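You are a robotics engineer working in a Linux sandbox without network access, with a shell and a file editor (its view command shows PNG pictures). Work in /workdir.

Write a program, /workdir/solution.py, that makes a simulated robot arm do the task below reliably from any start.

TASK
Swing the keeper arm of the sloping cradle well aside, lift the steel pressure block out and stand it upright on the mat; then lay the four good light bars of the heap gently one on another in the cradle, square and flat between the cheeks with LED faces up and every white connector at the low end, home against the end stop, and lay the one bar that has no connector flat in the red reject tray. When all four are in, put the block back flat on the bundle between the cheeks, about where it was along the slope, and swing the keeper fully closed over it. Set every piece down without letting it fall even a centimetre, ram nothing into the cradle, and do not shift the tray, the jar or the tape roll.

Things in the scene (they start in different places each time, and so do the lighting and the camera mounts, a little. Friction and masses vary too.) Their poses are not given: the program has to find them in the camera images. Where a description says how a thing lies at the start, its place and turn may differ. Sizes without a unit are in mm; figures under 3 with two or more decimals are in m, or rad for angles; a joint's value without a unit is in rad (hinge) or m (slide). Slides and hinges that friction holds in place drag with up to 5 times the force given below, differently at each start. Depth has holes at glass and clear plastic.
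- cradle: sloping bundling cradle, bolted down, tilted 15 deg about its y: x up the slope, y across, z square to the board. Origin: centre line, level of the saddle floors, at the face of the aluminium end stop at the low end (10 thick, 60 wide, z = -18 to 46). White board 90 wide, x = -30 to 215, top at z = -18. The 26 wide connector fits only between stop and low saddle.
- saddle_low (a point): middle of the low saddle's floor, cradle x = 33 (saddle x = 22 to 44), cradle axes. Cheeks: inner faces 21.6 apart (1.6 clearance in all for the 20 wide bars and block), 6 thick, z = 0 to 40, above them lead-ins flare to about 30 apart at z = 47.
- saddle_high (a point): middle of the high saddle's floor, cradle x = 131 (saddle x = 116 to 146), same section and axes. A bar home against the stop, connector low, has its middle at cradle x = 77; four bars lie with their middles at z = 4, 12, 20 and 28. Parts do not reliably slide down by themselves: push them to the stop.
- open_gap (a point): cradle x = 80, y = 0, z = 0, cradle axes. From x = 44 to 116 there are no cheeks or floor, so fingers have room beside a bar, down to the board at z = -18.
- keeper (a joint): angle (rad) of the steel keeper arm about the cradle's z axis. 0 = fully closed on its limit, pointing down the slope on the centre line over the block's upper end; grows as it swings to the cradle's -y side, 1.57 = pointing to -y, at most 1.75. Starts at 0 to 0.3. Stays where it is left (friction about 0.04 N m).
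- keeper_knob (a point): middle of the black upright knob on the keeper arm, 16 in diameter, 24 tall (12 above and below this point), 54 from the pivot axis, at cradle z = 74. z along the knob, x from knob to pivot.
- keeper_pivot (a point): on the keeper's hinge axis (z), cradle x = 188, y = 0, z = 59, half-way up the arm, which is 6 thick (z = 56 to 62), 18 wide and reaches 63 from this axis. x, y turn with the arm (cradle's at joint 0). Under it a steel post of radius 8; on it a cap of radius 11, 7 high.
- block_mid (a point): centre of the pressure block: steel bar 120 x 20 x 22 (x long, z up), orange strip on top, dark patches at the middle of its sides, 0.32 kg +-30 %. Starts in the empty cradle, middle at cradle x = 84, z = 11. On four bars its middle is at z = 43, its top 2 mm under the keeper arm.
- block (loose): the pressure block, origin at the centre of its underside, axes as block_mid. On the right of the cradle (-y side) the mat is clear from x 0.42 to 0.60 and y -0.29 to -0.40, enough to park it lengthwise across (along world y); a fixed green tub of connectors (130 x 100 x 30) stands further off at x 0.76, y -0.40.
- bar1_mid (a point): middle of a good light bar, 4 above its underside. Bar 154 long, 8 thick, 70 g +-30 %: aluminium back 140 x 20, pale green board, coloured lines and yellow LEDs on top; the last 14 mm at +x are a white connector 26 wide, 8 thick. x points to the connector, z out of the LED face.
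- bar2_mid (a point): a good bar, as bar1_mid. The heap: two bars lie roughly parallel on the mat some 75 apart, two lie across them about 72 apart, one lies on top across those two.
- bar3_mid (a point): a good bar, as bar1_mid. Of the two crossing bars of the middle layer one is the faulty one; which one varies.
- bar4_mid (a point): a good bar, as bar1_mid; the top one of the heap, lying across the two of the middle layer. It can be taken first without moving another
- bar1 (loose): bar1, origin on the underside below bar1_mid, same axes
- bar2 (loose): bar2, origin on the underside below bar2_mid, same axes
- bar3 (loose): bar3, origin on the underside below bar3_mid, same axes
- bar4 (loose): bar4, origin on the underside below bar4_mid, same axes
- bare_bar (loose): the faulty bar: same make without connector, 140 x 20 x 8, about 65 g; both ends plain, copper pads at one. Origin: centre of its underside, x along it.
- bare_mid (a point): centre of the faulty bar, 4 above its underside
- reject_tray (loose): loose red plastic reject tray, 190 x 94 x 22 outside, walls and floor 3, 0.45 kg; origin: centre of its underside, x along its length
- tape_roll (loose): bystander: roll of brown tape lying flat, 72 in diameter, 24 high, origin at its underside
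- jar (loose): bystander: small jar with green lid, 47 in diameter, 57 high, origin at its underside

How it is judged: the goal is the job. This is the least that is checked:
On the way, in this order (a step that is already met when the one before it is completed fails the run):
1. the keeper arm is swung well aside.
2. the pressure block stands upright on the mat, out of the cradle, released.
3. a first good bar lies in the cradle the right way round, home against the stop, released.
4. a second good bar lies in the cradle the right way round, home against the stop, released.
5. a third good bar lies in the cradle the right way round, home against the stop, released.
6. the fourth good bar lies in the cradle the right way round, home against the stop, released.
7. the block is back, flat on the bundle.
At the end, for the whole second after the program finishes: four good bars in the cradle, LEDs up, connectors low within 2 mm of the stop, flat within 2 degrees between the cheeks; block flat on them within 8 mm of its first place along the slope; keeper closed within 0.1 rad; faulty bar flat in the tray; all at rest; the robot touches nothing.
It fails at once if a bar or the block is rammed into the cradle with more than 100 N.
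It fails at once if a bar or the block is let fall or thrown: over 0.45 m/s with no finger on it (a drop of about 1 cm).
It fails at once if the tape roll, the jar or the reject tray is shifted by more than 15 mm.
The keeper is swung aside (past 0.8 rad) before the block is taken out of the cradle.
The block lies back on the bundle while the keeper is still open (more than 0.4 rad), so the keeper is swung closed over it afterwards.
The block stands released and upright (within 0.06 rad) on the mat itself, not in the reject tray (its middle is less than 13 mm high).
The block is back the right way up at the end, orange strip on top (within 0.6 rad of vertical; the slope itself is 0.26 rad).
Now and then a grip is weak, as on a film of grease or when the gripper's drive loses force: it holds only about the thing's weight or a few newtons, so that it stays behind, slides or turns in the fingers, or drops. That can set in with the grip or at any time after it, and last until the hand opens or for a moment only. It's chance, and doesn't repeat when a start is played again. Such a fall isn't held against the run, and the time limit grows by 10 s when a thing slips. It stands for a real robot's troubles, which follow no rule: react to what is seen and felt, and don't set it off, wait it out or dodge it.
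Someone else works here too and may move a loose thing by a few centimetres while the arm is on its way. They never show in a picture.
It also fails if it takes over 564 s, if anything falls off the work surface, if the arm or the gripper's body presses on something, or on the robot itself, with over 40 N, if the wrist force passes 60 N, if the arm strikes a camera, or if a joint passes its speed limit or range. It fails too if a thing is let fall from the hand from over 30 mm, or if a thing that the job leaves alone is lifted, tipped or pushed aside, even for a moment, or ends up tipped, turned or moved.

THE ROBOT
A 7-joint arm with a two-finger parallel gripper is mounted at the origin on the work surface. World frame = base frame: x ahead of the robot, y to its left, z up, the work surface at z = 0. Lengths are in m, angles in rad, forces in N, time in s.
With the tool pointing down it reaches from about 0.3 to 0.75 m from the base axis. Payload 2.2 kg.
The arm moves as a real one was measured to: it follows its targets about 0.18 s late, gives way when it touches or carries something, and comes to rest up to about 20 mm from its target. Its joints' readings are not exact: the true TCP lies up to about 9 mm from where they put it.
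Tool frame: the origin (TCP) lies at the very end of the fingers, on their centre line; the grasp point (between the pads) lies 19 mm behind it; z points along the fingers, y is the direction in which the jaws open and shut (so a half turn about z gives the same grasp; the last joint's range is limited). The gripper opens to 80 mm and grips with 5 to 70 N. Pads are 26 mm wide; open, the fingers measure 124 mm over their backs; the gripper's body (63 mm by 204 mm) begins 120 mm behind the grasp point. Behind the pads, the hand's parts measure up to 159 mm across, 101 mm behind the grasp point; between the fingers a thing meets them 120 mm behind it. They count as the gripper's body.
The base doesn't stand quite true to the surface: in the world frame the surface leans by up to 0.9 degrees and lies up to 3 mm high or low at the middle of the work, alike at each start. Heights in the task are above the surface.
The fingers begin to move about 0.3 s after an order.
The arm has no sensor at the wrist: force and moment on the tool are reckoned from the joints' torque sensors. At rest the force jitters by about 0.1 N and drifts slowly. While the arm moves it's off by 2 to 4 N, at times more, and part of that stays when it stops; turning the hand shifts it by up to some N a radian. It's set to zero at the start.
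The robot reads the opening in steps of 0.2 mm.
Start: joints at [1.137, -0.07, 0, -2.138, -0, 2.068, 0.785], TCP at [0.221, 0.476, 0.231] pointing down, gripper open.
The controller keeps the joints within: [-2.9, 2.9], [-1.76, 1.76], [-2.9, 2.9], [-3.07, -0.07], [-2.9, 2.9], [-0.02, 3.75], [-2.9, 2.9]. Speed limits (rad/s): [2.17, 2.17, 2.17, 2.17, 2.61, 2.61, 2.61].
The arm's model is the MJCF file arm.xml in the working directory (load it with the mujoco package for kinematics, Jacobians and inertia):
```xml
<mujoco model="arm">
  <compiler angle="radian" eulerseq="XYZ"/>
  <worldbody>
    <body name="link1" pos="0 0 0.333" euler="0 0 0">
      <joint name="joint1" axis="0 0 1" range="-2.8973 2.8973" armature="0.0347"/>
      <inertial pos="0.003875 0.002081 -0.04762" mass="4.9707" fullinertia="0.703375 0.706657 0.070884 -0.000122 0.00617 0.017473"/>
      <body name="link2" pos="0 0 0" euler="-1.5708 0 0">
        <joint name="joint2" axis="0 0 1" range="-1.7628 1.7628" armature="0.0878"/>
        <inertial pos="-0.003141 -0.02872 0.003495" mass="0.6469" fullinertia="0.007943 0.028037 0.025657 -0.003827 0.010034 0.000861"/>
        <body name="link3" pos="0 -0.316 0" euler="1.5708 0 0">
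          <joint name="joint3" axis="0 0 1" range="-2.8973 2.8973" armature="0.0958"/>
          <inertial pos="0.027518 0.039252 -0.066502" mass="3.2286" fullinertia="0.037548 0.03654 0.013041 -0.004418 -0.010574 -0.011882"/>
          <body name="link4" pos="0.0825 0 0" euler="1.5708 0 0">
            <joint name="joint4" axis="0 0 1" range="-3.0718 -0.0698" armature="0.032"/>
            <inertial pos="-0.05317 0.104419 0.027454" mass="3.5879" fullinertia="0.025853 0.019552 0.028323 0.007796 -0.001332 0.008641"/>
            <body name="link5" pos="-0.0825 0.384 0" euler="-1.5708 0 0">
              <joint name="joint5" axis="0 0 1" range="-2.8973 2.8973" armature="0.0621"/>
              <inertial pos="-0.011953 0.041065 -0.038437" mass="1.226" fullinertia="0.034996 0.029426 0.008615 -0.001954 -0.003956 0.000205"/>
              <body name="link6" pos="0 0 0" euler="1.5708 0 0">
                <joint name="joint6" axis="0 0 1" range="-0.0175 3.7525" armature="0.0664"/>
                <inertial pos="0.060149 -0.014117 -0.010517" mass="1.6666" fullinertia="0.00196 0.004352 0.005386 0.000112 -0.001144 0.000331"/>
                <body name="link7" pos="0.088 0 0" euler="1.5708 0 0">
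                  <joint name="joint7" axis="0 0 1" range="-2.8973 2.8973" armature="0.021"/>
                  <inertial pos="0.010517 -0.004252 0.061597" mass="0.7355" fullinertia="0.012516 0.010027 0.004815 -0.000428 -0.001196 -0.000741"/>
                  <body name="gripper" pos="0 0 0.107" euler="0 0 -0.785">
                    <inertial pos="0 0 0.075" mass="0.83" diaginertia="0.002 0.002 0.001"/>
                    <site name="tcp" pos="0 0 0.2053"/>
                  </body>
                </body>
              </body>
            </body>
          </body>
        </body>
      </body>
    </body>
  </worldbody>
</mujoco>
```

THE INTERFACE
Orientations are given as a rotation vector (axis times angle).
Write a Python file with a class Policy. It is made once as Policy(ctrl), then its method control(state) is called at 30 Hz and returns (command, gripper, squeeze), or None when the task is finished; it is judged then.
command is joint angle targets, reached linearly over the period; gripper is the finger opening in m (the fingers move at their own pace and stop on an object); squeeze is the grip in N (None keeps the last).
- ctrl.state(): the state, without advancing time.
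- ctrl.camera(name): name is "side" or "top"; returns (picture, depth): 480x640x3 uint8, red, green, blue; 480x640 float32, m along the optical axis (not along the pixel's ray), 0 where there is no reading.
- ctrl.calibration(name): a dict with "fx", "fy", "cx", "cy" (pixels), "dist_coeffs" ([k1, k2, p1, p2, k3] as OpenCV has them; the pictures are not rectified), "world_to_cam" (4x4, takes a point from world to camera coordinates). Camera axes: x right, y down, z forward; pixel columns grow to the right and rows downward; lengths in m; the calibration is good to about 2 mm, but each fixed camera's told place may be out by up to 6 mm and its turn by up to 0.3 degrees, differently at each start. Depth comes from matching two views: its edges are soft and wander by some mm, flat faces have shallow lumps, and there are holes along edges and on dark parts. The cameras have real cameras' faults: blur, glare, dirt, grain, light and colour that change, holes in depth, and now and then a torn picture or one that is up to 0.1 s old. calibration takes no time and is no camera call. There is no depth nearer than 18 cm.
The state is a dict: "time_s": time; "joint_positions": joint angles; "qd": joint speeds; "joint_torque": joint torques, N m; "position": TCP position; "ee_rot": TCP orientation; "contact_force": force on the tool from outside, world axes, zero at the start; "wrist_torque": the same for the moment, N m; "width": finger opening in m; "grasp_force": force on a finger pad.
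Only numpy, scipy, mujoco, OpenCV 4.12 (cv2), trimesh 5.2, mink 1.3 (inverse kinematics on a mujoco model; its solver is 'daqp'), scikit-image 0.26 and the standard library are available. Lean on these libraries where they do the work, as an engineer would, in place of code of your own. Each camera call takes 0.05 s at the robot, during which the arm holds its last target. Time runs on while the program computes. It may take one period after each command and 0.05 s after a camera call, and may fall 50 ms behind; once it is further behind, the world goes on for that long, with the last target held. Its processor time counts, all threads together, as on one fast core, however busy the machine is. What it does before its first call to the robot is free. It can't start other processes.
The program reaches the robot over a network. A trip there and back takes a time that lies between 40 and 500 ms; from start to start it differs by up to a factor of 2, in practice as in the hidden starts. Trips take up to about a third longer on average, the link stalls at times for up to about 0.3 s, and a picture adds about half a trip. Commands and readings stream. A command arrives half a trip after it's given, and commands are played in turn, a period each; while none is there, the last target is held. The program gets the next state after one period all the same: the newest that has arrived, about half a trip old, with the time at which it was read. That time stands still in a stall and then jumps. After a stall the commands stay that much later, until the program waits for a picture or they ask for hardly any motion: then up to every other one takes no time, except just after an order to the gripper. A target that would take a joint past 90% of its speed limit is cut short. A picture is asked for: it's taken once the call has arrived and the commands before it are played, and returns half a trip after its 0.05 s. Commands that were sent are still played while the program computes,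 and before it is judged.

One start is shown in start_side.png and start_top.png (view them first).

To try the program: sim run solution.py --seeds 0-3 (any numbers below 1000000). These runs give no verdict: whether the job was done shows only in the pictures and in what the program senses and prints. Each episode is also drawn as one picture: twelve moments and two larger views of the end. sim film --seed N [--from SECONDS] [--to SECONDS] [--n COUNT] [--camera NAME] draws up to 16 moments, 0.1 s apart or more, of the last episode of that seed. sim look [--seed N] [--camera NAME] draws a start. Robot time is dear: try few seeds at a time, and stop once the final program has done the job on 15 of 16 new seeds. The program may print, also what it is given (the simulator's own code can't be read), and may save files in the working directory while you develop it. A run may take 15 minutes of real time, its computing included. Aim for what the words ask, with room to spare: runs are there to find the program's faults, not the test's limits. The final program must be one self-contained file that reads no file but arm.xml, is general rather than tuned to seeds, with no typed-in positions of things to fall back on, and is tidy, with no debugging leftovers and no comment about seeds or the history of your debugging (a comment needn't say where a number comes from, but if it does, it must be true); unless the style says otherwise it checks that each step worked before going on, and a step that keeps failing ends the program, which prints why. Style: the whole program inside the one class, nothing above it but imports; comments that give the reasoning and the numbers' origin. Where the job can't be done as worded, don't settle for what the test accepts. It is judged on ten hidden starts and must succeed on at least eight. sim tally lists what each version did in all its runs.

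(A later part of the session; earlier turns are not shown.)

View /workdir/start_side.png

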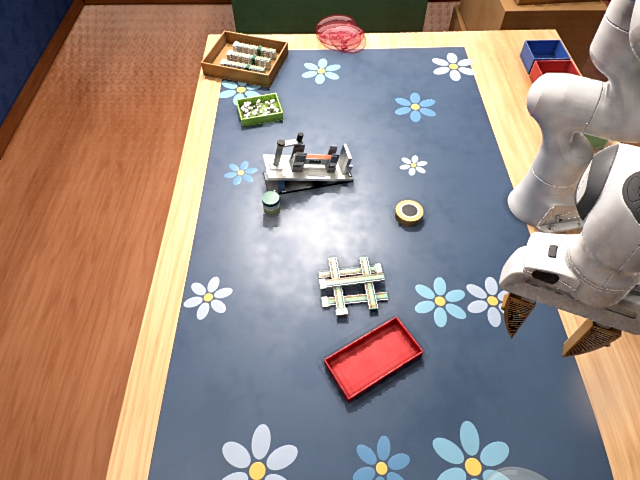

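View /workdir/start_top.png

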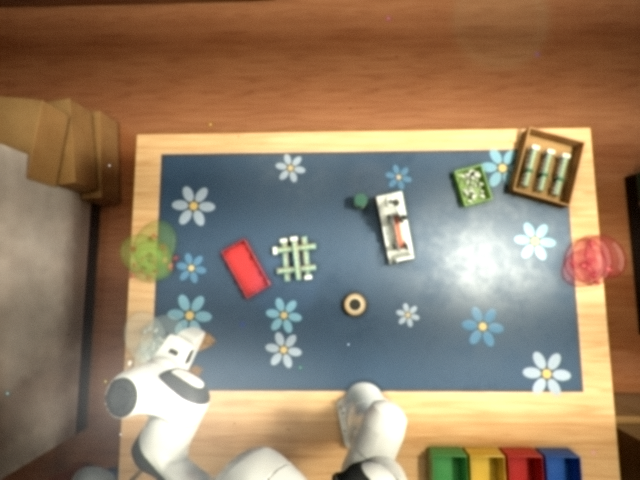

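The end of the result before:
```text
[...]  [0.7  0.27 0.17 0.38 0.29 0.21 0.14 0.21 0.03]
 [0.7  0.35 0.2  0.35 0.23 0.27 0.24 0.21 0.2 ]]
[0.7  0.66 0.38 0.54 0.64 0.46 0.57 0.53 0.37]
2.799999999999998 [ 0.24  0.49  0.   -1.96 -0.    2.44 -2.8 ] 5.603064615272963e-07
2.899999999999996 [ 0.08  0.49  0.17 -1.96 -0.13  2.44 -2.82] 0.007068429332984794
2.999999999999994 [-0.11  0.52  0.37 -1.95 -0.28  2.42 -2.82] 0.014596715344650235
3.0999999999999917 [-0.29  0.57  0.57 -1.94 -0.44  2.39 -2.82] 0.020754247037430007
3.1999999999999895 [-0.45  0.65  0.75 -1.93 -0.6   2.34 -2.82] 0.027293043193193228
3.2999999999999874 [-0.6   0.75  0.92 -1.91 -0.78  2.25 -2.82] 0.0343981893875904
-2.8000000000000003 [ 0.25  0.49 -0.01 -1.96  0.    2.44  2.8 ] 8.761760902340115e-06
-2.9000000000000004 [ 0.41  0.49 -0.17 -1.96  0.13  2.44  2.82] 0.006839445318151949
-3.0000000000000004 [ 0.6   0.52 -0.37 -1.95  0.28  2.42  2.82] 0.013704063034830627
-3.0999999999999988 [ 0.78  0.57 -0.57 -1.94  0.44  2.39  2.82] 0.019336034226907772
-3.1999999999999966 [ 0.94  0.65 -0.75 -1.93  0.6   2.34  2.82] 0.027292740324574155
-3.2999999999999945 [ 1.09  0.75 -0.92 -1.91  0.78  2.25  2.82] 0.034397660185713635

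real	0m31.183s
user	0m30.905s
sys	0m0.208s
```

```bash
cd /workdir; cat > dev/p_job.py <<'E'
    # ------------------------------------------------------------------ feeling

    def watch(self):
        """Runs every period."""
        self.forces.append(self.state["contact_force"])
        if self.held and self.state["width"] < 0.006:
            self.held = None
            raise self.Setback("the piece slipped out of the fingers")

    def force(self):
        return np.mean(self.forces[-4:], axis=0)

    def pressed(self, limit):
        """A test for glide(): has the force on the hand changed by `limit` newtons since now?"""
        before = self.force()
        return lambda: np.linalg.norm(self.force() - before) > limit

    def touching(self):
        """Open fingers read exactly no pad force until they touch something."""
        return self.state["grasp_force"] > 0.25

    def jaws(self, opening, squeeze=None):
        """Orders the fingers, and waits until they have stopped."""
        self.opening, self.squeeze = opening, squeeze or self.squeeze
        start = self.state["width"]
        yield from self.hold(self.lag + 0.3)
        for k in range(20):
            before = self.state
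            yield from self.hold(0.1)
            width = self.state["width"]
            begun = abs(width - start) > 0.002 or abs(width - opening) < 0.002 or k > 8
            if begun and self.state["time_s"] > before["time_s"] + 0.05 and abs(width - before["width"]) < 3e-4:
                return

    def yield_to_contact(self):
        """Takes the place where the hand has come to rest as its pose, so that it stores no spring force."""
        yield from self.rest()
        self.pose, self.q = self.reached(), np.array(self.state["joint_positions"])
        self.push = np.zeros(3)

    def hand(self):
        """The fingertips' frame with z up, as the readings show it."""
        return self.tcp() @ np.diag([1.0, -1, -1, 1])

    # ------------------------------------------------------------------ going about

    def backed_off(self, distance):
        return self.pose - np.r_[self.hand_frame(self.pose)[:3, 2] * distance, 0, 0, 0]

    def travel(self, goal, height, via=()):
        """Up to `height`, across, and down onto `goal`."""
        up = self.backed_off(max(0.0, height - self.pose[2]))
        over = goal - np.r_[self.hand_frame(goal)[:3, 2] * max(0.0, height - goal[2]), 0, 0, 0]
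        speed = 0.22 if self.held else 0.32
        yield from self.glide((up, speed / 2), *[(pose, speed) for pose in via], (over, speed), (goal, speed / 2))

    def survey(self):
        """Draws the hand back towards the base, out of both cameras' way, and looks at everything."""
        y = np.clip(self.pose[1], -0.1, 0.15)
        easy = self.easy_yaw((0.3, y))
        yaw = np.clip(self.pose[5], easy - 1.5, easy + 1.5)
        yield from self.travel(np.array([0.3, y, 0.2, 0, 0, yaw]), 0.18)
        yield from self.hold(0.1)
        side, top = self.shoot("side", 2), self.shoot("top", 2)
        return SimpleNamespace(side=side, top=top, heights=self.height_map(side, top)[0])

    def look(self):
        """One side picture. The arm is still by now, so a late picture does no harm."""
        return self.shoot("side")

    def free_spot(self, heights, near, room, avoid=()):
        """The spot nearest to `near` that has `room` of bare mat around it, is in easy reach and can be seen."""
        centres = self.cell_centres()
        smooth = cv2.blur(heights, (5, 5))
        distance = [cv2.distanceTransform((smooth < h).astype(np.uint8), cv2.DIST_L2, 3) * self.GRID[2]
                    for h in (0.006, 0.11)]
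        # The gripper's body reaches 102 mm out, and is lower than the keeper when the fingers are on the mat.
        ok = (distance[0] > room) & (distance[1] > 0.125)
        radius = np.linalg.norm(centres, axis=2)
        ok &= (radius > 0.38) & (radius < 0.72) & (centres[..., 0] > 0.33) & (abs(centres[..., 1]) < 0.42)
        for spot in avoid:
            ok &= np.linalg.norm(centres - spot, axis=2) > 0.2
        spots = centres[::4, ::4][ok[::4, ::4]]
        sight = self.cams["side"].pose[:3, 3] - spots
        for rise in np.arange(0.02, 0.17, 0.01):
            on_ray = spots + sight * rise / sight[:, 2:]
            clear = self.sample(cv2.dilate(smooth, np.ones((31, 31))).T, self.cells(on_ray)) < rise
            spots, sight = spots[clear], sight[clear]
        if not len(spots):
            raise self.Setback("there is no free spot on the mat")
        return spots[np.argmin(np.linalg.norm(spots[:, :2] - near[:2], axis=1))]

    # ------------------------------------------------------------------ hand and eye

    def find_fingertips(self, side):
        """Where the side picture shows the point between the fingertips, or None."""
        half = self.state["width"] * 500
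        # A finger is a 26 mm wide wedge; its profile (height, thickness) was measured in side pictures.
        profile = ((0, 0), (0, 1.5), (-15, 9.2), (-35, 18.8), (-55, 27), (-55, 0))
        fingers = [np.vstack([self.lattice((-13, 13), [s * (half + y)], [z]) for z, y in profile]) for s in (-1, 1)]
        orange = side.rgb[..., 0] - side.rgb[..., 2]
        T, across = self.tcp(), side.cam.pose[:3, :2]

        def place(x):
            return self.frame(across @ x) @ T

        def lower(points):
            return points[:, 2] > -0.05

        steps = np.arange(-0.026, 0.027, 0.002)
        start = self.best_contrast(side, orange, fingers, place, itertools.product(steps, steps), lower)
        fit = self.fit_outline(side, orange, fingers, lambda x: place(start + x), (0.005, 0.005), lower, 2.0, False)
        self.note("fingers", start + fit.x, fit.support, fit=fit, view=side)
        return self.project(side.cam, fit.pose[None, :3, 3])[0] if fit.support > 0.75 else None

    def set_kinematics(self, x):
        """x: shift and turn of the base in the side camera's world, then the errors of joint readings 2 to 6."""
        self.model.body("link1").pos = x[:3] + Rotation.from_rotvec(x[3:6]).apply((0, 0, 0.333))
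        self.model.body("link1").quat = Rotation.from_rotvec(x[3:6]).as_quat(scalar_first=True)
        self.model.qpos0[1:6] = -x[6:]

    def fit_kinematics(self, sightings, touches):
        spread = np.repeat([0.01, 0.005], [6, 5])
        tips = self.lattice((-13, 13), (-20, 20), (0,))

        def misfit(x):
            self.set_kinematics(x)
            seen = [(self.project(self.cams["side"], self.tcp(q)[None, :3, 3])[0] - pixel) / 0.3 for q, pixel in sightings]
            felt = [self.apply(self.tcp(q), tips)[:, 2].min() / 0.0005 + 1 for q in touches]  # pressed 0.5 mm in
            return np.r_[np.ravel(seen), felt, x / spread]

        r = least_squares(misfit, np.zeros(11), x_scale=spread)
        self.set_kinematics(r.x)
        self.note("kin", r.x * 1000, r.fun[:-11])
        self.pose = self.pose_at(self.tcp(self.q) @ np.diag([1.0, -1, -1, 1]), yaw=self.pose[5])

    def facing_camera(self, xyz):
        """The pose that shows the side camera both fingers edge on."""
        sight = self.cams["side"].pose[:3, 3] - xyz
        return self.pose_at(self.frame(xyz, np.arctan2(sight[1], sight[0])), yaw=np.pi / 2)

    def calibrate(self, scene):
        """Readings and cameras each err by up to a centimetre. Touching the mat in the side camera's view ties them."""
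        bars = self.find_bars(scene)
        if not bars:
            raise self.Setback("no bars to be seen")
        heap, cradle = bars[0].pose[:3, 3], self.apply(self.cradle, (0.08, 0, 0))
        sightings, touches, spots = [], [], []
        self.opening = 0.04
        for near in (heap + (0, 0.1, 0), (0.3, 0), cradle + (0.05, 0, 0), heap, cradle):
            if len(touches) == 3:
                break
            spots.append(self.free_spot(scene.heights, np.array(near), 0.065, spots[-2:]))
            unsure = 0.012 if touches else 0.028
            yield from self.travel(self.facing_camera(spots[-1] + (0, 0, 0.08)), 0.19)
            if not (yield from self.glide((self.facing_camera(spots[-1] + (0, 0, unsure)), 0.06), until=self.touching)):
                yield from self.settle(0.002, 2)
                yield from self.glide((self.facing_camera(spots[-1] - (0, 0, unsure)), 0.011), until=self.touching)
            yield from self.hold(0.1)
            pixel = self.find_fingertips(self.look())
            if self.touching() and abs(self.tcp()[2, 3]) < unsure * 0.7 and pixel is not None:
                sightings.append((self.state["joint_positions"], pixel))
                touches.append(self.state["joint_positions"])
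                self.fit_kinematics(sightings, touches)
        if len(touches) < 3:
            raise self.Setback("the fingertips could not be seen and felt on the mat")
        yield from self.travel(self.facing_camera(cradle + (0, 0, 0.125)), 0.19)
        yield from self.rest()
        pixel = self.find_fingertips(self.look())
        if pixel is not None:
            self.fit_kinematics(sightings + [(self.state["joint_positions"], pixel)], touches)

    # ------------------------------------------------------------------ the keeper

    def swing_keeper(self, angle, goal):
        """Cages the knob loosely between the fingers and carries it round, the hand turning with it."""
        def at(angle, lift=0.0):
            # The tips run 5 mm above the keeper's arm.
            return self.pose_at(self.cradle @ self.knob_place(angle), (0, 0, lift - 0.007), self.heading(self.cradle) + angle)

        self.opening = 0.04
        yield from self.travel(at(angle, 0.032), 0.2)
        yield from self.settle(0.0015)
        if (yield from self.glide((at(angle), 0.03), until=self.touching)):
            raise self.Setback("a finger came down on the keeper")
        yield from self.jaws(0.019, 10)
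        arc = [(at(a), 0.03) for a in np.linspace(angle, goal, 8)[1:]]
        yield from self.glide(*arc, until=self.pressed(14))
        if goal < angle:
            # The hinge drags with up to 3.7 N at the knob, which holds the soft arm back; 7 N take it to the limit.
            for newtons in np.linspace(0, 7, 20):
                self.push = newtons * self.cradle[:3, 1]
                yield from self.drive(self.q, np.zeros(7))
        yield from self.yield_to_contact()
        self.note("keeper hand", self.apply(np.linalg.inv(self.cradle), self.hand()[:3, 3]) * 1000, self.force())
        yield from self.jaws(0.04)
        yield from self.glide((self.backed_off(0.04), 0.08))

    def set_keeper(self, scene, goal, tolerance):
        for attempt in range(4):
            angle = self.find_keeper(scene.side)
            self.note("keeper", angle)
            if attempt and abs(angle - goal) < tolerance:
                return scene
            if attempt < 3:
                yield from self.attempt(self.swing_keeper(angle, goal))
                scene = yield from self.survey()
        raise self.Setback("the keeper will not swing")

    # ------------------------------------------------------------------ picking and placing

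    def pick(self, piece, yaw):
        """Takes a piece by the middle of its sides, and lifts it clear."""
        T = piece.pose
        self.opening = 0.04
        yield from self.travel(self.pose_at(T, (0, 0, 0.06), yaw), 0.19)
        yield from self.settle(0.0015)
        if not piece.in_cradle:
            # Last look: someone may have moved it meanwhile.
            side = self.look()
            fit = self.fit_lying(side, piece.image(side), piece.shape, T)
            self.note("hover", fit.x * 1000, fit.support, fit.end_support, fit.seen, fit=fit, view=side)
            if fit.seen > 0.15 and (fit.support < 0.5 or np.linalg.norm(fit.x[:2]) > 0.004):
                raise self.Setback("the piece is no longer where it was seen")
        grip = self.pose_at(T, (0, 0, piece.tip_height), yaw)
        yield from self.glide((self.pose_at(T, (0, 0, 0.028), yaw), 0.05), (grip, 0.025), until=self.touching)
        yield from self.rest()
        off = self.apply(np.linalg.inv(T), self.hand()[:3, 3])
        self.note("down", off * 1000, self.state["grasp_force"])
        if off[2] > piece.tip_height + 0.003:
            raise self.Setback("a finger came down on something")
        yield from self.jaws(0.0, piece.squeeze)
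        self.note("closed", self.apply(np.linalg.inv(T), self.hand()[:3, 3]) * 1000, self.state["width"], self.state["grasp_force"], self.force())
        if not 0.012 < self.state["width"] < 0.0235:
            raise self.Setback("the fingers did not close on the piece")
        # The pads centre the piece and square it up, but leave it as it was along and up.
        seen = np.linalg.inv(self.hand()) @ T
        piece.grip = self.frame((seen[0, 3], 0, seen[2, 3]), 0 if seen[0, 0] > 0 else np.pi, np.arcsin(seen[2, 0]))
        self.held, self.load = piece, piece.weight
        yield from self.glide((self.backed_off(0.05 if piece.in_cradle else 0.02), 0.04))

    def carrying(self, T, offset=(0, 0, 0), yaw=None):
        """The hand pose that puts the held piece at `offset` in the frame T."""
        hand = T @ self.frame(offset) @ np.linalg.inv(self.held.grip)
        pose = self.pose_at(hand)
        if self.hand_frame(pose)[:3, 0] @ hand[:3, 0] < 0:
            pose[5] += np.pi
        pose[5] += 2 * np.pi * round((self.easy_yaw(pose) - pose[5]) / (2 * np.pi))
        return pose

    def check_grip(self):
        """Sees how the piece really sits in the fingers: it may have slid or turned."""
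        piece, side = self.held, self.look()
        hand, image = self.hand(), piece.image(side)

        def place(x):
            return hand @ self.frame((x[0], 0, x[1]), 0, x[2]) @ piece.grip

        def beside_fingers(points):
            return abs(points[:, 0]) > 0.022

        fit = self.fit_outline(side, image, piece.shape, place, (0.004, 0.001, 0.03), beside_fingers, 2.5)
        self.note("grip", fit.x * 1000, fit.support, fit.end_support, fit.seen, fit=fit, view=side)
        if fit.support < 0.7 or fit.end_support < 0.5:
            starts = itertools.product(np.arange(-0.03, 0.031, 0.003), np.arange(-0.008, 0.009, 0.004), np.arange(-0.6, 0.61, 0.04))
            start = self.best_contrast(side, image, piece.shape, place, starts, beside_fingers)
            other = self.fit_outline(side, image, piece.shape, lambda x: place(start + x), (0.004, 0.003, 0.05), beside_fingers, 2.5)
            self.note("grip2", (start + other.x) * 1000, other.support, other.end_support, other.seen, fit=other, view=side)
            if other.support + other.end_support > fit.support + fit.end_support + 0.15:
                fit = other
        if fit.support > 0.45:
            piece.grip = np.linalg.inv(hand) @ fit.pose

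    def piece_in(self, T):
        """Where the held piece is in the frame T."""
        return self.apply(np.linalg.inv(T), (self.hand() @ self.held.grip)[:3, 3])

    def lower_onto(self, T, offset=(0, 0, 0)):
        """Lowers the held piece, from a few centimetres up, until it rests on the xy plane of T."""
        x, y, _ = offset
        # Aiming 3 mm too deep leaves the soft arm pressing with some 3 N.
        stopped = yield from self.glide((self.carrying(T, (x, y, 0.006)), 0.025), (self.carrying(T, (x, y, -0.003)), 0.012),
                                        until=self.pressed(7))
        self.load = 0.0
        yield from self.rest()
        self.note("lowered", stopped, self.piece_in(T) * 1000, T[:3, :3].T @ self.force())
        if self.piece_in(T)[2] > 0.0035:
            self.load = self.held.weight
            raise self.Setback("the piece caught on something on its way down")

    def release(self):
        yield from self.yield_to_contact()
        self.held = None
        yield from self.jaws(0.036)
        yield from self.glide((self.backed_off(0.05), 0.08))

    def bring_over_cradle(self, seat):
        """From the near side, already turned, so that the piece's ends keep away from the keeper."""
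        above = (0, 0, 0.088 - self.apply(np.linalg.inv(self.cradle), seat[:3, 3])[2])
        goal = self.carrying(seat, above)
        side = self.apply(np.linalg.inv(self.cradle), self.pose[:3])[1]
        via = [goal + np.r_[self.cradle[:3, 1] * np.sign(side) * 0.12, 0, 0, 0]] if abs(side) > 0.06 else []
        yield from self.travel(goal, 0.11, via)
        yield from self.settle()
        self.check_grip()

    def seat_bar(self, layer):
        # Connector at the stop. It fits between stop and saddle up to 8 mm from home, so 4 mm is the safest.
        home = self.cradle @ self.frame((0.077, 0, 0.008 * layer), np.pi)
        yield from self.bring_over_cradle(home)
        yield from self.glide((self.carrying(home, (-0.004, 0, 0.054 - 0.008 * layer)), 0.05))
        yield from self.settle()
        self.note("above", self.piece_in(home) * 1000, home[:3, :3].T @ self.force())
        yield from self.lower_onto(home, (-0.004, 0, 0))
        yield from self.yield_to_contact()
        down_slope = home[:3, 0]
        start = self.pose.copy()
        self.push = -1.0 * home[:3, 2]
        yield from self.glide((start + np.r_[down_slope * (0.003 - self.piece_in(home)[0]), 0, 0, 0], 0.01))
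        for newtons in (3, 7):
            self.push = newtons * down_slope - 1.0 * home[:3, 2]
            yield from self.hold(0.3)
            yield from self.rest()
            self.note("pushed", newtons, self.piece_in(home) * 1000, home[:3, :3].T @ self.force())
        yield from self.release()

    def attempt(self, step):
        """Runs a step; after a setback frees the hand so that the step can be tried afresh."""
        try:
            yield from step
            return True
        except self.Setback as setback:
            print(f"{self.state['time_s']:.0f} s: {setback}")
        if self.held:
            raise self.Setback("stuck with a piece in hand")
        self.load, self.push = 0.0, np.zeros(3)
        yield from self.jaws(0.036)
        yield from self.glide((self.backed_off(0.05), 0.08))
        return False

    def grasp_yaw(self, piece, target):
        """Of the two ways to grasp a piece, the one that strains the wrist least here and at the target."""
        def strain(yaw, T):
            return abs(np.angle(np.exp(1j * (yaw - self.easy_yaw(T[:3, 3])))))

        turn = min((0, np.pi), key=lambda t: max(strain(self.heading(T) + t, T) for T in (piece.pose, target)))
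        easy = self.easy_yaw(piece.pose[:3, 3])
        return easy + np.angle(np.exp(1j * (self.heading(piece.pose) + turn - easy)))

    def bar_to_cradle(self, bar, layer):
        yield from self.pick(bar, self.grasp_yaw(bar, self.cradle @ self.frame((0.077, 0, 0), np.pi)))
        yield from self.seat_bar(layer)

    def bar_to_tray(self, bar, tray):
        yield from self.pick(bar, None)
        floor = self.facing_easy(tray @ self.frame((0, 0, 0.003)))
        yield from self.travel(self.carrying(floor, (0, 0, 0.045)), 0.11)
        yield from self.settle(0.002)
        side = self.look()
        fit = self.fit_tray(side, tray)
        self.note("tray", fit.x * 1000, fit.support, fit.seen, fit=fit, view=side)
        yield from self.lower_onto(floor)
        yield from self.release()

    def facing_easy(self, T):
        """For a piece that may lie either way round: T or its half turn, whichever is easier for the wrist."""
        return min((T, T @ self.frame((0, 0, 0), np.pi)),
                   key=lambda T: abs(self.carrying(T)[5] - self.easy_yaw(T[:3, 3])))

    def block_to_mat(self, block, spot):
        yield from self.pick(block, self.heading(self.cradle))
        taken_at = self.hand()
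        yield from self.bring_over_cradle(block.pose)
        mat = self.facing_easy(self.frame(spot, np.pi / 2))
        yield from self.travel(self.carrying(mat, (0, 0, 0.03)), 0.15)
        yield from self.settle(0.0015)
        yield from self.lower_onto(mat)
        yield from self.release()

    def block_to_cradle(self, block):
        yield from self.pick(block, None)
        seat = self.facing_easy(self.cradle @ self.frame((0.084, 0, 0.032)))
        yield from self.bring_over_cradle(seat)
        yield from self.glide((self.carrying(seat, (0, 0, 0.022)), 0.05))
        yield from self.settle()
        yield from self.lower_onto(seat)
        yield from self.release()

    def job(self):
        start = self.ctrl.state()["time_s"]
        side, top = self.shoot("side", 3), self.shoot("top", 3)
        self.lag = 0.7 * (self.state["time_s"] - start) / 6
        self.level_camera(side)
        self.level_camera(top)
        self.register_top(side, top)
        self.cradle = self.find_cradle(side, top)
        self.note("cradle", self.cradle[:3, 3], self.heading(self.cradle), self.lag)
        scene = SimpleNamespace(side=side, top=top, heights=self.height_map(side, top)[0])
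        yield from self.calibrate(scene)
        scene = yield from self.set_keeper(scene, 1.5, 0.3)
        spot = self.free_spot(scene.heights, np.array([0.45, -0.35]), 0.09)
        self.note("spot", spot)
        yield from self.block_to_mat(self.block(self.cradle @ self.frame((0.084, 0, 0)), True), spot)
        layer, rejected = 0, False
        for _ in range(9):
            scene = yield from self.survey()
            self.note("stack", self.stack_height(scene))
            if layer == 4 and rejected:
                break
            bar = self.find_bars(scene)[0]
            if bar.good:
                layer += yield from self.attempt(self.bar_to_cradle(bar, layer))
            else:
                rejected = yield from self.attempt(self.bar_to_tray(bar, self.find_tray(scene)))
        yield from self.block_to_cradle(self.find_block(scene))
        scene = yield from self.survey()
        self.note("stack", self.stack_height(scene))
        yield from self.set_keeper(scene, 0.0, 0.08)

    class Setback(Exception):
        """A step did not work out."""

    def __init__(self, ctrl):
        self.setup_arm(ctrl)
        self.cams = {name: self.camera_model(name) for name in ("side", "top")}
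        self.opening, self.squeeze, self.held, self.forces = 0.08, 20, None, [np.zeros(3)]
        self.steps = self.job()

    def control(self, state):
        self.state = state
        try:
            next(self.steps)
        except StopIteration:
            return None
        except self.Setback as setback:
            print(f"Giving up: {setback}.")
            return None
        return self.command, self.opening, self.squeeze
E
python - <<'E'
import re
s=open('dev/p_see.py').read()
s=s.replace("keep=None, reach=3.0):\n        \"\"\"Fits a shape","keep=None, reach=3.0, may_hide=True):\n        \"\"\"Fits a shape")
s=s.replace("use = ~self.hidden(view, self.apply(place(x[:-1]), points))","use = ~(may_hide & self.hidden(view, self.apply(place(x[:-1]), points)))")
s=s.replace("    def fit_lying(",'''    def best_contrast(self, view, image, parts, place, candidates, keep):
        """A coarse search: of the candidate parameters for `place`, those that put the outline on the best edges."""
        candidates = np.array(list(candidates), float)
        points, normals = self.outline(view.cam, parts, place(np.zeros(candidates.shape[1])))
        points, normals = points[keep(points)], normals[keep(points)]
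        placed = np.vstack([self.apply(place(x), points) for x in candidates])
        pixels = self.project(view.cam, placed).reshape(len(candidates), -1, 2)
        fall = self.sample(image, pixels - 1.2 * normals) - self.sample(image, pixels + 1.2 * normals)
        return candidates[np.clip(fall, -40, 80).sum(1).argmax()]

    def fit_lying(''')
s=s.replace('''        return cv2.projectPoints(local.reshape(-1, 1, 3), np.zeros(3), np.zeros(3), cam.K, cam.dist)[0].reshape(-1, 2)''','''        flat = local[:, :2] / local[:, 2:]
        r2 = np.sum(flat ** 2, axis=1, keepdims=True)
        k1, k2, _, _, k3 = cam.dist  # the lenses have no tangential terms
        return flat * (1 + r2 * (k1 + r2 * (k2 + r2 * k3))) * np.diag(cam.K)[:2] + cam.K[:2, 2]''')
open('dev/p_see.py','w').write(s)
s=open('dev/p_see2.py').read()
a=s.index("    def read_bar("); b=s.index("    def blueness"); c=s.index("    def slide_to_ends")
s=s[:a]+'''    def bar(self, pose, good, in_cradle=False):
        # The tips stay 1 mm above the underside, so that they miss the bar beneath in the cradle.
        return SimpleNamespace(pose=pose, good=good, in_cradle=in_cradle, shape=self.bar_shape(good),
                               image=lambda view: view.rgb[..., 0], tip_height=0.001, squeeze=30, weight=0.7)

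    def block(self, pose, in_cradle=False):
        strip = [self.lattice((-55, 55), (-7, 7), (22, 22.2))]
        return SimpleNamespace(pose=pose, in_cradle=in_cradle, shape=strip, image=self.redness,
                               tip_height=0.003, squeeze=50, weight=3.1)

    def slid_to_ends(self, view, piece):
        """Fits a piece whose line is known, but whose place along it is not."""
        image, length = piece.image(view), abs(np.vstack(piece.shape)[:, 0]).max()

        def place(x):
            return piece.pose @ self.frame((x[0], 0, 0))

        shift = self.best_contrast(view, image, piece.shape, place, np.arange(-0.02, 0.0201, 0.001)[:, None],
                                   lambda points: abs(points[:, 0]) > length - 0.0145)
        return self.fit_lying(view, image, piece.shape, place(shift), reach=2.0)

    def read_bar(self, scene, face):
        """Tells which kind of bar a ridge is and which way it points, and fits it."""
        T = self.fit_lying(scene.side, scene.side.rgb[..., 0], self.bar_shape(False), face @ self.frame((0, 0, -0.008)),
                           keep=lambda points: abs(points[:, 0]) < 0.055).pose
        options = []
        for bar in self.bar(T, False), self.bar(T, True), self.bar(T @ self.frame((0, 0, 0), np.pi), True):
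            fit = self.slid_to_ends(scene.side, bar)
            bar.pose, bar.support, bar.fit = fit.pose, fit.support, fit
            # In pictures a connector is 25 to 55 % bluer than the board, and a plain end about as blue.
            front, back = (np.mean([self.blueness(view, fit.pose, x) for view in (scene.side, scene.top)])
                           for x in ((70, -70) if bar.good else (63, -63)))
            wrong = (max(0, 0.3 - front) if bar.good else abs(front)) + abs(back)
            options.append((fit.support + fit.end_support - 3 * min(wrong, 0.4), bar))
        score, bar = max(options, key=lambda option: option[0])
        self.note("bar", bar.good, bar.pose[:3, 3], self.heading(bar.pose), np.array([o[0] for o in options]), bar.support, fit=bar.fit, view=scene.side)
        return bar if score > 0.5 and bar.support > 0.5 else None

    def faces(self, scene):
        """Top faces of the bar-like things in reach, apart from cradle and tray, with their colours."""
        centres = self.cell_centres()
        allowed = np.linalg.norm(centres, axis=2) < 0.79
        local = self.apply(np.linalg.inv(self.frame(self.cradle[:3, 3], self.heading(self.cradle))), centres)
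        allowed &= (abs(local[..., 0] - 0.095) > 0.125) | (abs(local[..., 1]) > 0.055)
        for ridge, _ in self.ridges(scene.heights, allowed):
            face, lump = self.top_face(scene, ridge, 52)
            colour = np.median(self.colours(scene.top, self.apply(face, self.lattice(range(-40, 41, 4), (0,), (0,)))), 0)
            yield face, lump, colour

    def find_bars(self, scene):
        """The highest bar on which nothing lies."""
        for face, lump, (red, green, blue) in sorted(self.faces(scene), key=lambda f: -f[0][2, 3]):
            height = face[2, 3] + 0.001  # soft depth edges take about this much off a narrow strip
            self.note("face", face[:3, 3], face[2, 0], lump, np.array([red, green, blue]))
            if lump > 0.0045 or red > 1.15 * green or blue > 1.15 * green:
                continue
            if abs(face[2, 0]) < 0.04 and height < 0.028:  # lying level, on the mat or on one or two bars
                face = self.frame((*face[:2, 3], 0.008 * max(1, round(height / 0.008))), self.heading(face))
            bar = self.read_bar(scene, face)
            if bar:
                return [bar]
        return []

    def find_block(self, scene):
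        for face, _, (red, green, _) in self.faces(scene):
            if red > 1.15 * green and face[2, 3] > 0.016:
                block = self.block(self.frame((*face[:2, 3], 0), self.heading(face)))
                block.pose = self.fit_lying(scene.side, block.image(scene.side), block.shape, block.pose,
                                            keep=lambda points: abs(points[:, 0]) < 0.04).pose
                fit = self.slid_to_ends(scene.side, block)
                self.note("block", fit.pose[:3, 3], face[:3, 3], fit.support, fit=fit, view=scene.side)
                if fit.support > 0.5:
                    block.pose = fit.pose
                    return block
        return None

    def stack_height(self, scene):
        out = []
        for view in scene.side, scene.top:
            p = self.apply(np.linalg.inv(self.cradle), self.cloud(view))
            p = p[(abs(p[:, 1]) < 0.005) & (p[:, 2] < 0.08)]
            out.append([np.median(p[abs(p[:, 0] - x) < w, 2]) * 1000 for x, w in ((0.012, 0.004), (0.062, 0.01), (0.08, 0.01), (0.098, 0.01), (0.131, 0.01))])
        return np.array(out).round(1).tolist()

'''+s[b:c]
open('dev/p_see2.py','w').write(s)
E
cat > dev/hooks.py <<'E'


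import os, pickle, time, traceback
np.set_printoptions(precision=3, suppress=True, linewidth=200)
Base = Policy
class Tap:
    def __init__(s, c, f): s.c, s.f = c, f
    def state(s): return s.c.state()
    def calibration(s, n): return s.c.calibration(n)
    def camera(s, n):
        r = s.c.camera(n); pickle.dump(('pic', n, r[0], (r[1]*1e4).astype(np.uint16), s.c.state()), s.f); return r
class Policy(Base):
    def __init__(s, ctrl):
        cal = {n: ctrl.calibration(n) for n in ('side', 'top')}
        s.id = '%04d' % (int(abs(cal['side']['world_to_cam'][0, 3])*1e5) % 10000); print('ID', s.id)
        s.f = open(f'data/run_{s.id}.pkl', 'wb'); pickle.dump(('cal', cal), s.f); s.tag = ''
        super().__init__(Tap(ctrl, s.f))
    def note(s, name, *a, fit=None, view=None):
        s.tag = name
        print('%.1f' % s.state['time_s'], name, *[('%.4g' % x if isinstance(x, float) else x) for x in a])
        if fit is not None and hasattr(fit, 'dbg'):
            pickle.dump(('fit', name, s.state['time_s'], fit.dbg, view.rgb.astype(np.uint8)), s.f)
    def control(s, st):
        try: r = super().control(st)
        except Exception: print(traceback.format_exc()); r = None
        pickle.dump(('st', dict(st, ref=s.pose.copy(), act=s.reached(), cmd=s.command, qref=s.q, open=s.opening, tag=s.tag, fr=s.friction, bias=s.bias)), s.f)
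        if r is None:
            print('fr', s.friction, 'bias', s.bias)
        if r is None or s.tag != getattr(s, 'tag0', ''):
            s.tag0 = s.tag; pickle.dump(('ctx', {n: c.pose for n, c in s.cams.items()}, getattr(s, 'cradle', None)), s.f); s.f.flush()
        return r
E
cat > dev/build.sh <<'E'
cd /workdir/dev; (cat p_head.py p_init.py; echo; cat p_see.py p_see2.py p_move.py; echo; cat p_job.py hooks.py) > ../dbg.py
E
sh dev/build.sh
cat > dev/dry.py <<'E'
# dry run on the mock arm with recorded pictures, to catch coding errors
from mock import *
import shutil
src=open('dbg.py').read().replace("data/run_","/tmp/run_"); G={}; exec(src,G); PP=G['Policy']
class Ct(Arm):
    def __init__(s,d): super().__init__(0,.1); s.dd=d; s.i=0; s.w=.08; s.gf=0; s.wc=.08
    def calibration(s,n): return s.dd['cal_'+n]
    def camera(s,n): s.i+=1; s.t+=.8; return s.dd[n][s.i%6]
    def state(s): return dict(time_s=s.t,joint_positions=s.d.qpos.copy(),width=max(s.wc,.02 if s.wc==0 else 0),grasp_force=float(s.d.site_xpos[0,2]<0 and s.t>1 and s.t<60),contact_force=np.zeros(3))
c=Ct(load(int(sys.argv[1]))); P=PP(c)
P.find_fingertips=(lambda f:lambda side:(f(side),P.project(side.cam,P.tcp()[None,:3,3])[0])[1])(P.find_fingertips)
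while (r:=P.control(c.state())) is not None: c.step(r[0]); c.wc=r[1]
print(c.t,c.vm)
E
time python dev/dry.py 3 | cut -c1-200 | head -150
```

```text
ID 6524
4.8 cradle [ 0.386 -0.248  0.038] -0.2411 0.56
4.8 face [ 0.54  -0.344  0.049] -0.7923 0.02166 [ 88.809 107.477 114.205]
4.8 face [ 0.576 -0.352  0.047] -0.7663 0.01529 [128.833 147.018 149.83 ]
4.8 face [ 0.354 -0.298  0.027] -0.5337 0.01295 [ 77.289 106.2   132.848]
4.8 face [0.672 0.112 0.023] -0.001693 0.001165 [186.046 221.989 196.952]
4.8 bar True [0.67  0.116 0.016] -0.6766 [0.12  1.652 0.195] 0.7615
16.2 fingers [-0.024 -0.026] 0
16.2 kin [-0.066  0.282  0.489  0.119 -0.336  0.203 -0.093  0.051  0.06   0.01   0.017] [-0.    -0.002 -0.003]
25.0 fingers [ 0.005 -0.026] 0.03571
25.0 kin [ 0.032  0.316  0.667 -0.018 -0.293  0.23   0.011  0.058 -0.005 -0.03  -0.052] [-0.015  0.015  0.018 -0.029  0.005 -0.017]
33.1 fingers [ 0.023 -0.027] 0.02041
33.1 kin [ 0.115  0.315  0.531 -0.383 -0.703  0.226 -0.001  0.113 -0.107 -0.023 -0.145] [-0.013  0.027  0.027 -0.006 -0.011 -0.045  0.011  0.006 -0.033]
37.1 fingers [-0.007  0.023] 0.1562
37.1 kin [ 0.115  0.315  0.531 -0.383 -0.703  0.226 -0.001  0.113 -0.107 -0.023 -0.145] [-0.013  0.027  0.027 -0.006 -0.011 -0.045 -0.    -0.     0.011  0.006 -0.033]
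37.1 keeper 0.1842
47.1 keeper hand [184.167 -54.457  66.853] [0. 0. 0.]
54.1 keeper 0.1825
63.8 keeper hand [183.918 -53.981  67.497] [0. 0. 0.]
70.8 keeper 0.1827
79.5 keeper hand [183.939 -53.846  67.543] [0. 0. 0.]
86.4 keeper 0.1831
Giving up: the keeper will not swing.
fr [0.484 0.952 0.759 0.862 0.778 0.59  0.42 ] bias [ 0.236 -0.355  0.109  0.506 -0.025  0.124 -0.119]
86.39999999999822 1.2476730325146264

real	0m9.704s
user	0m7.952s
sys	0m1.995s
```

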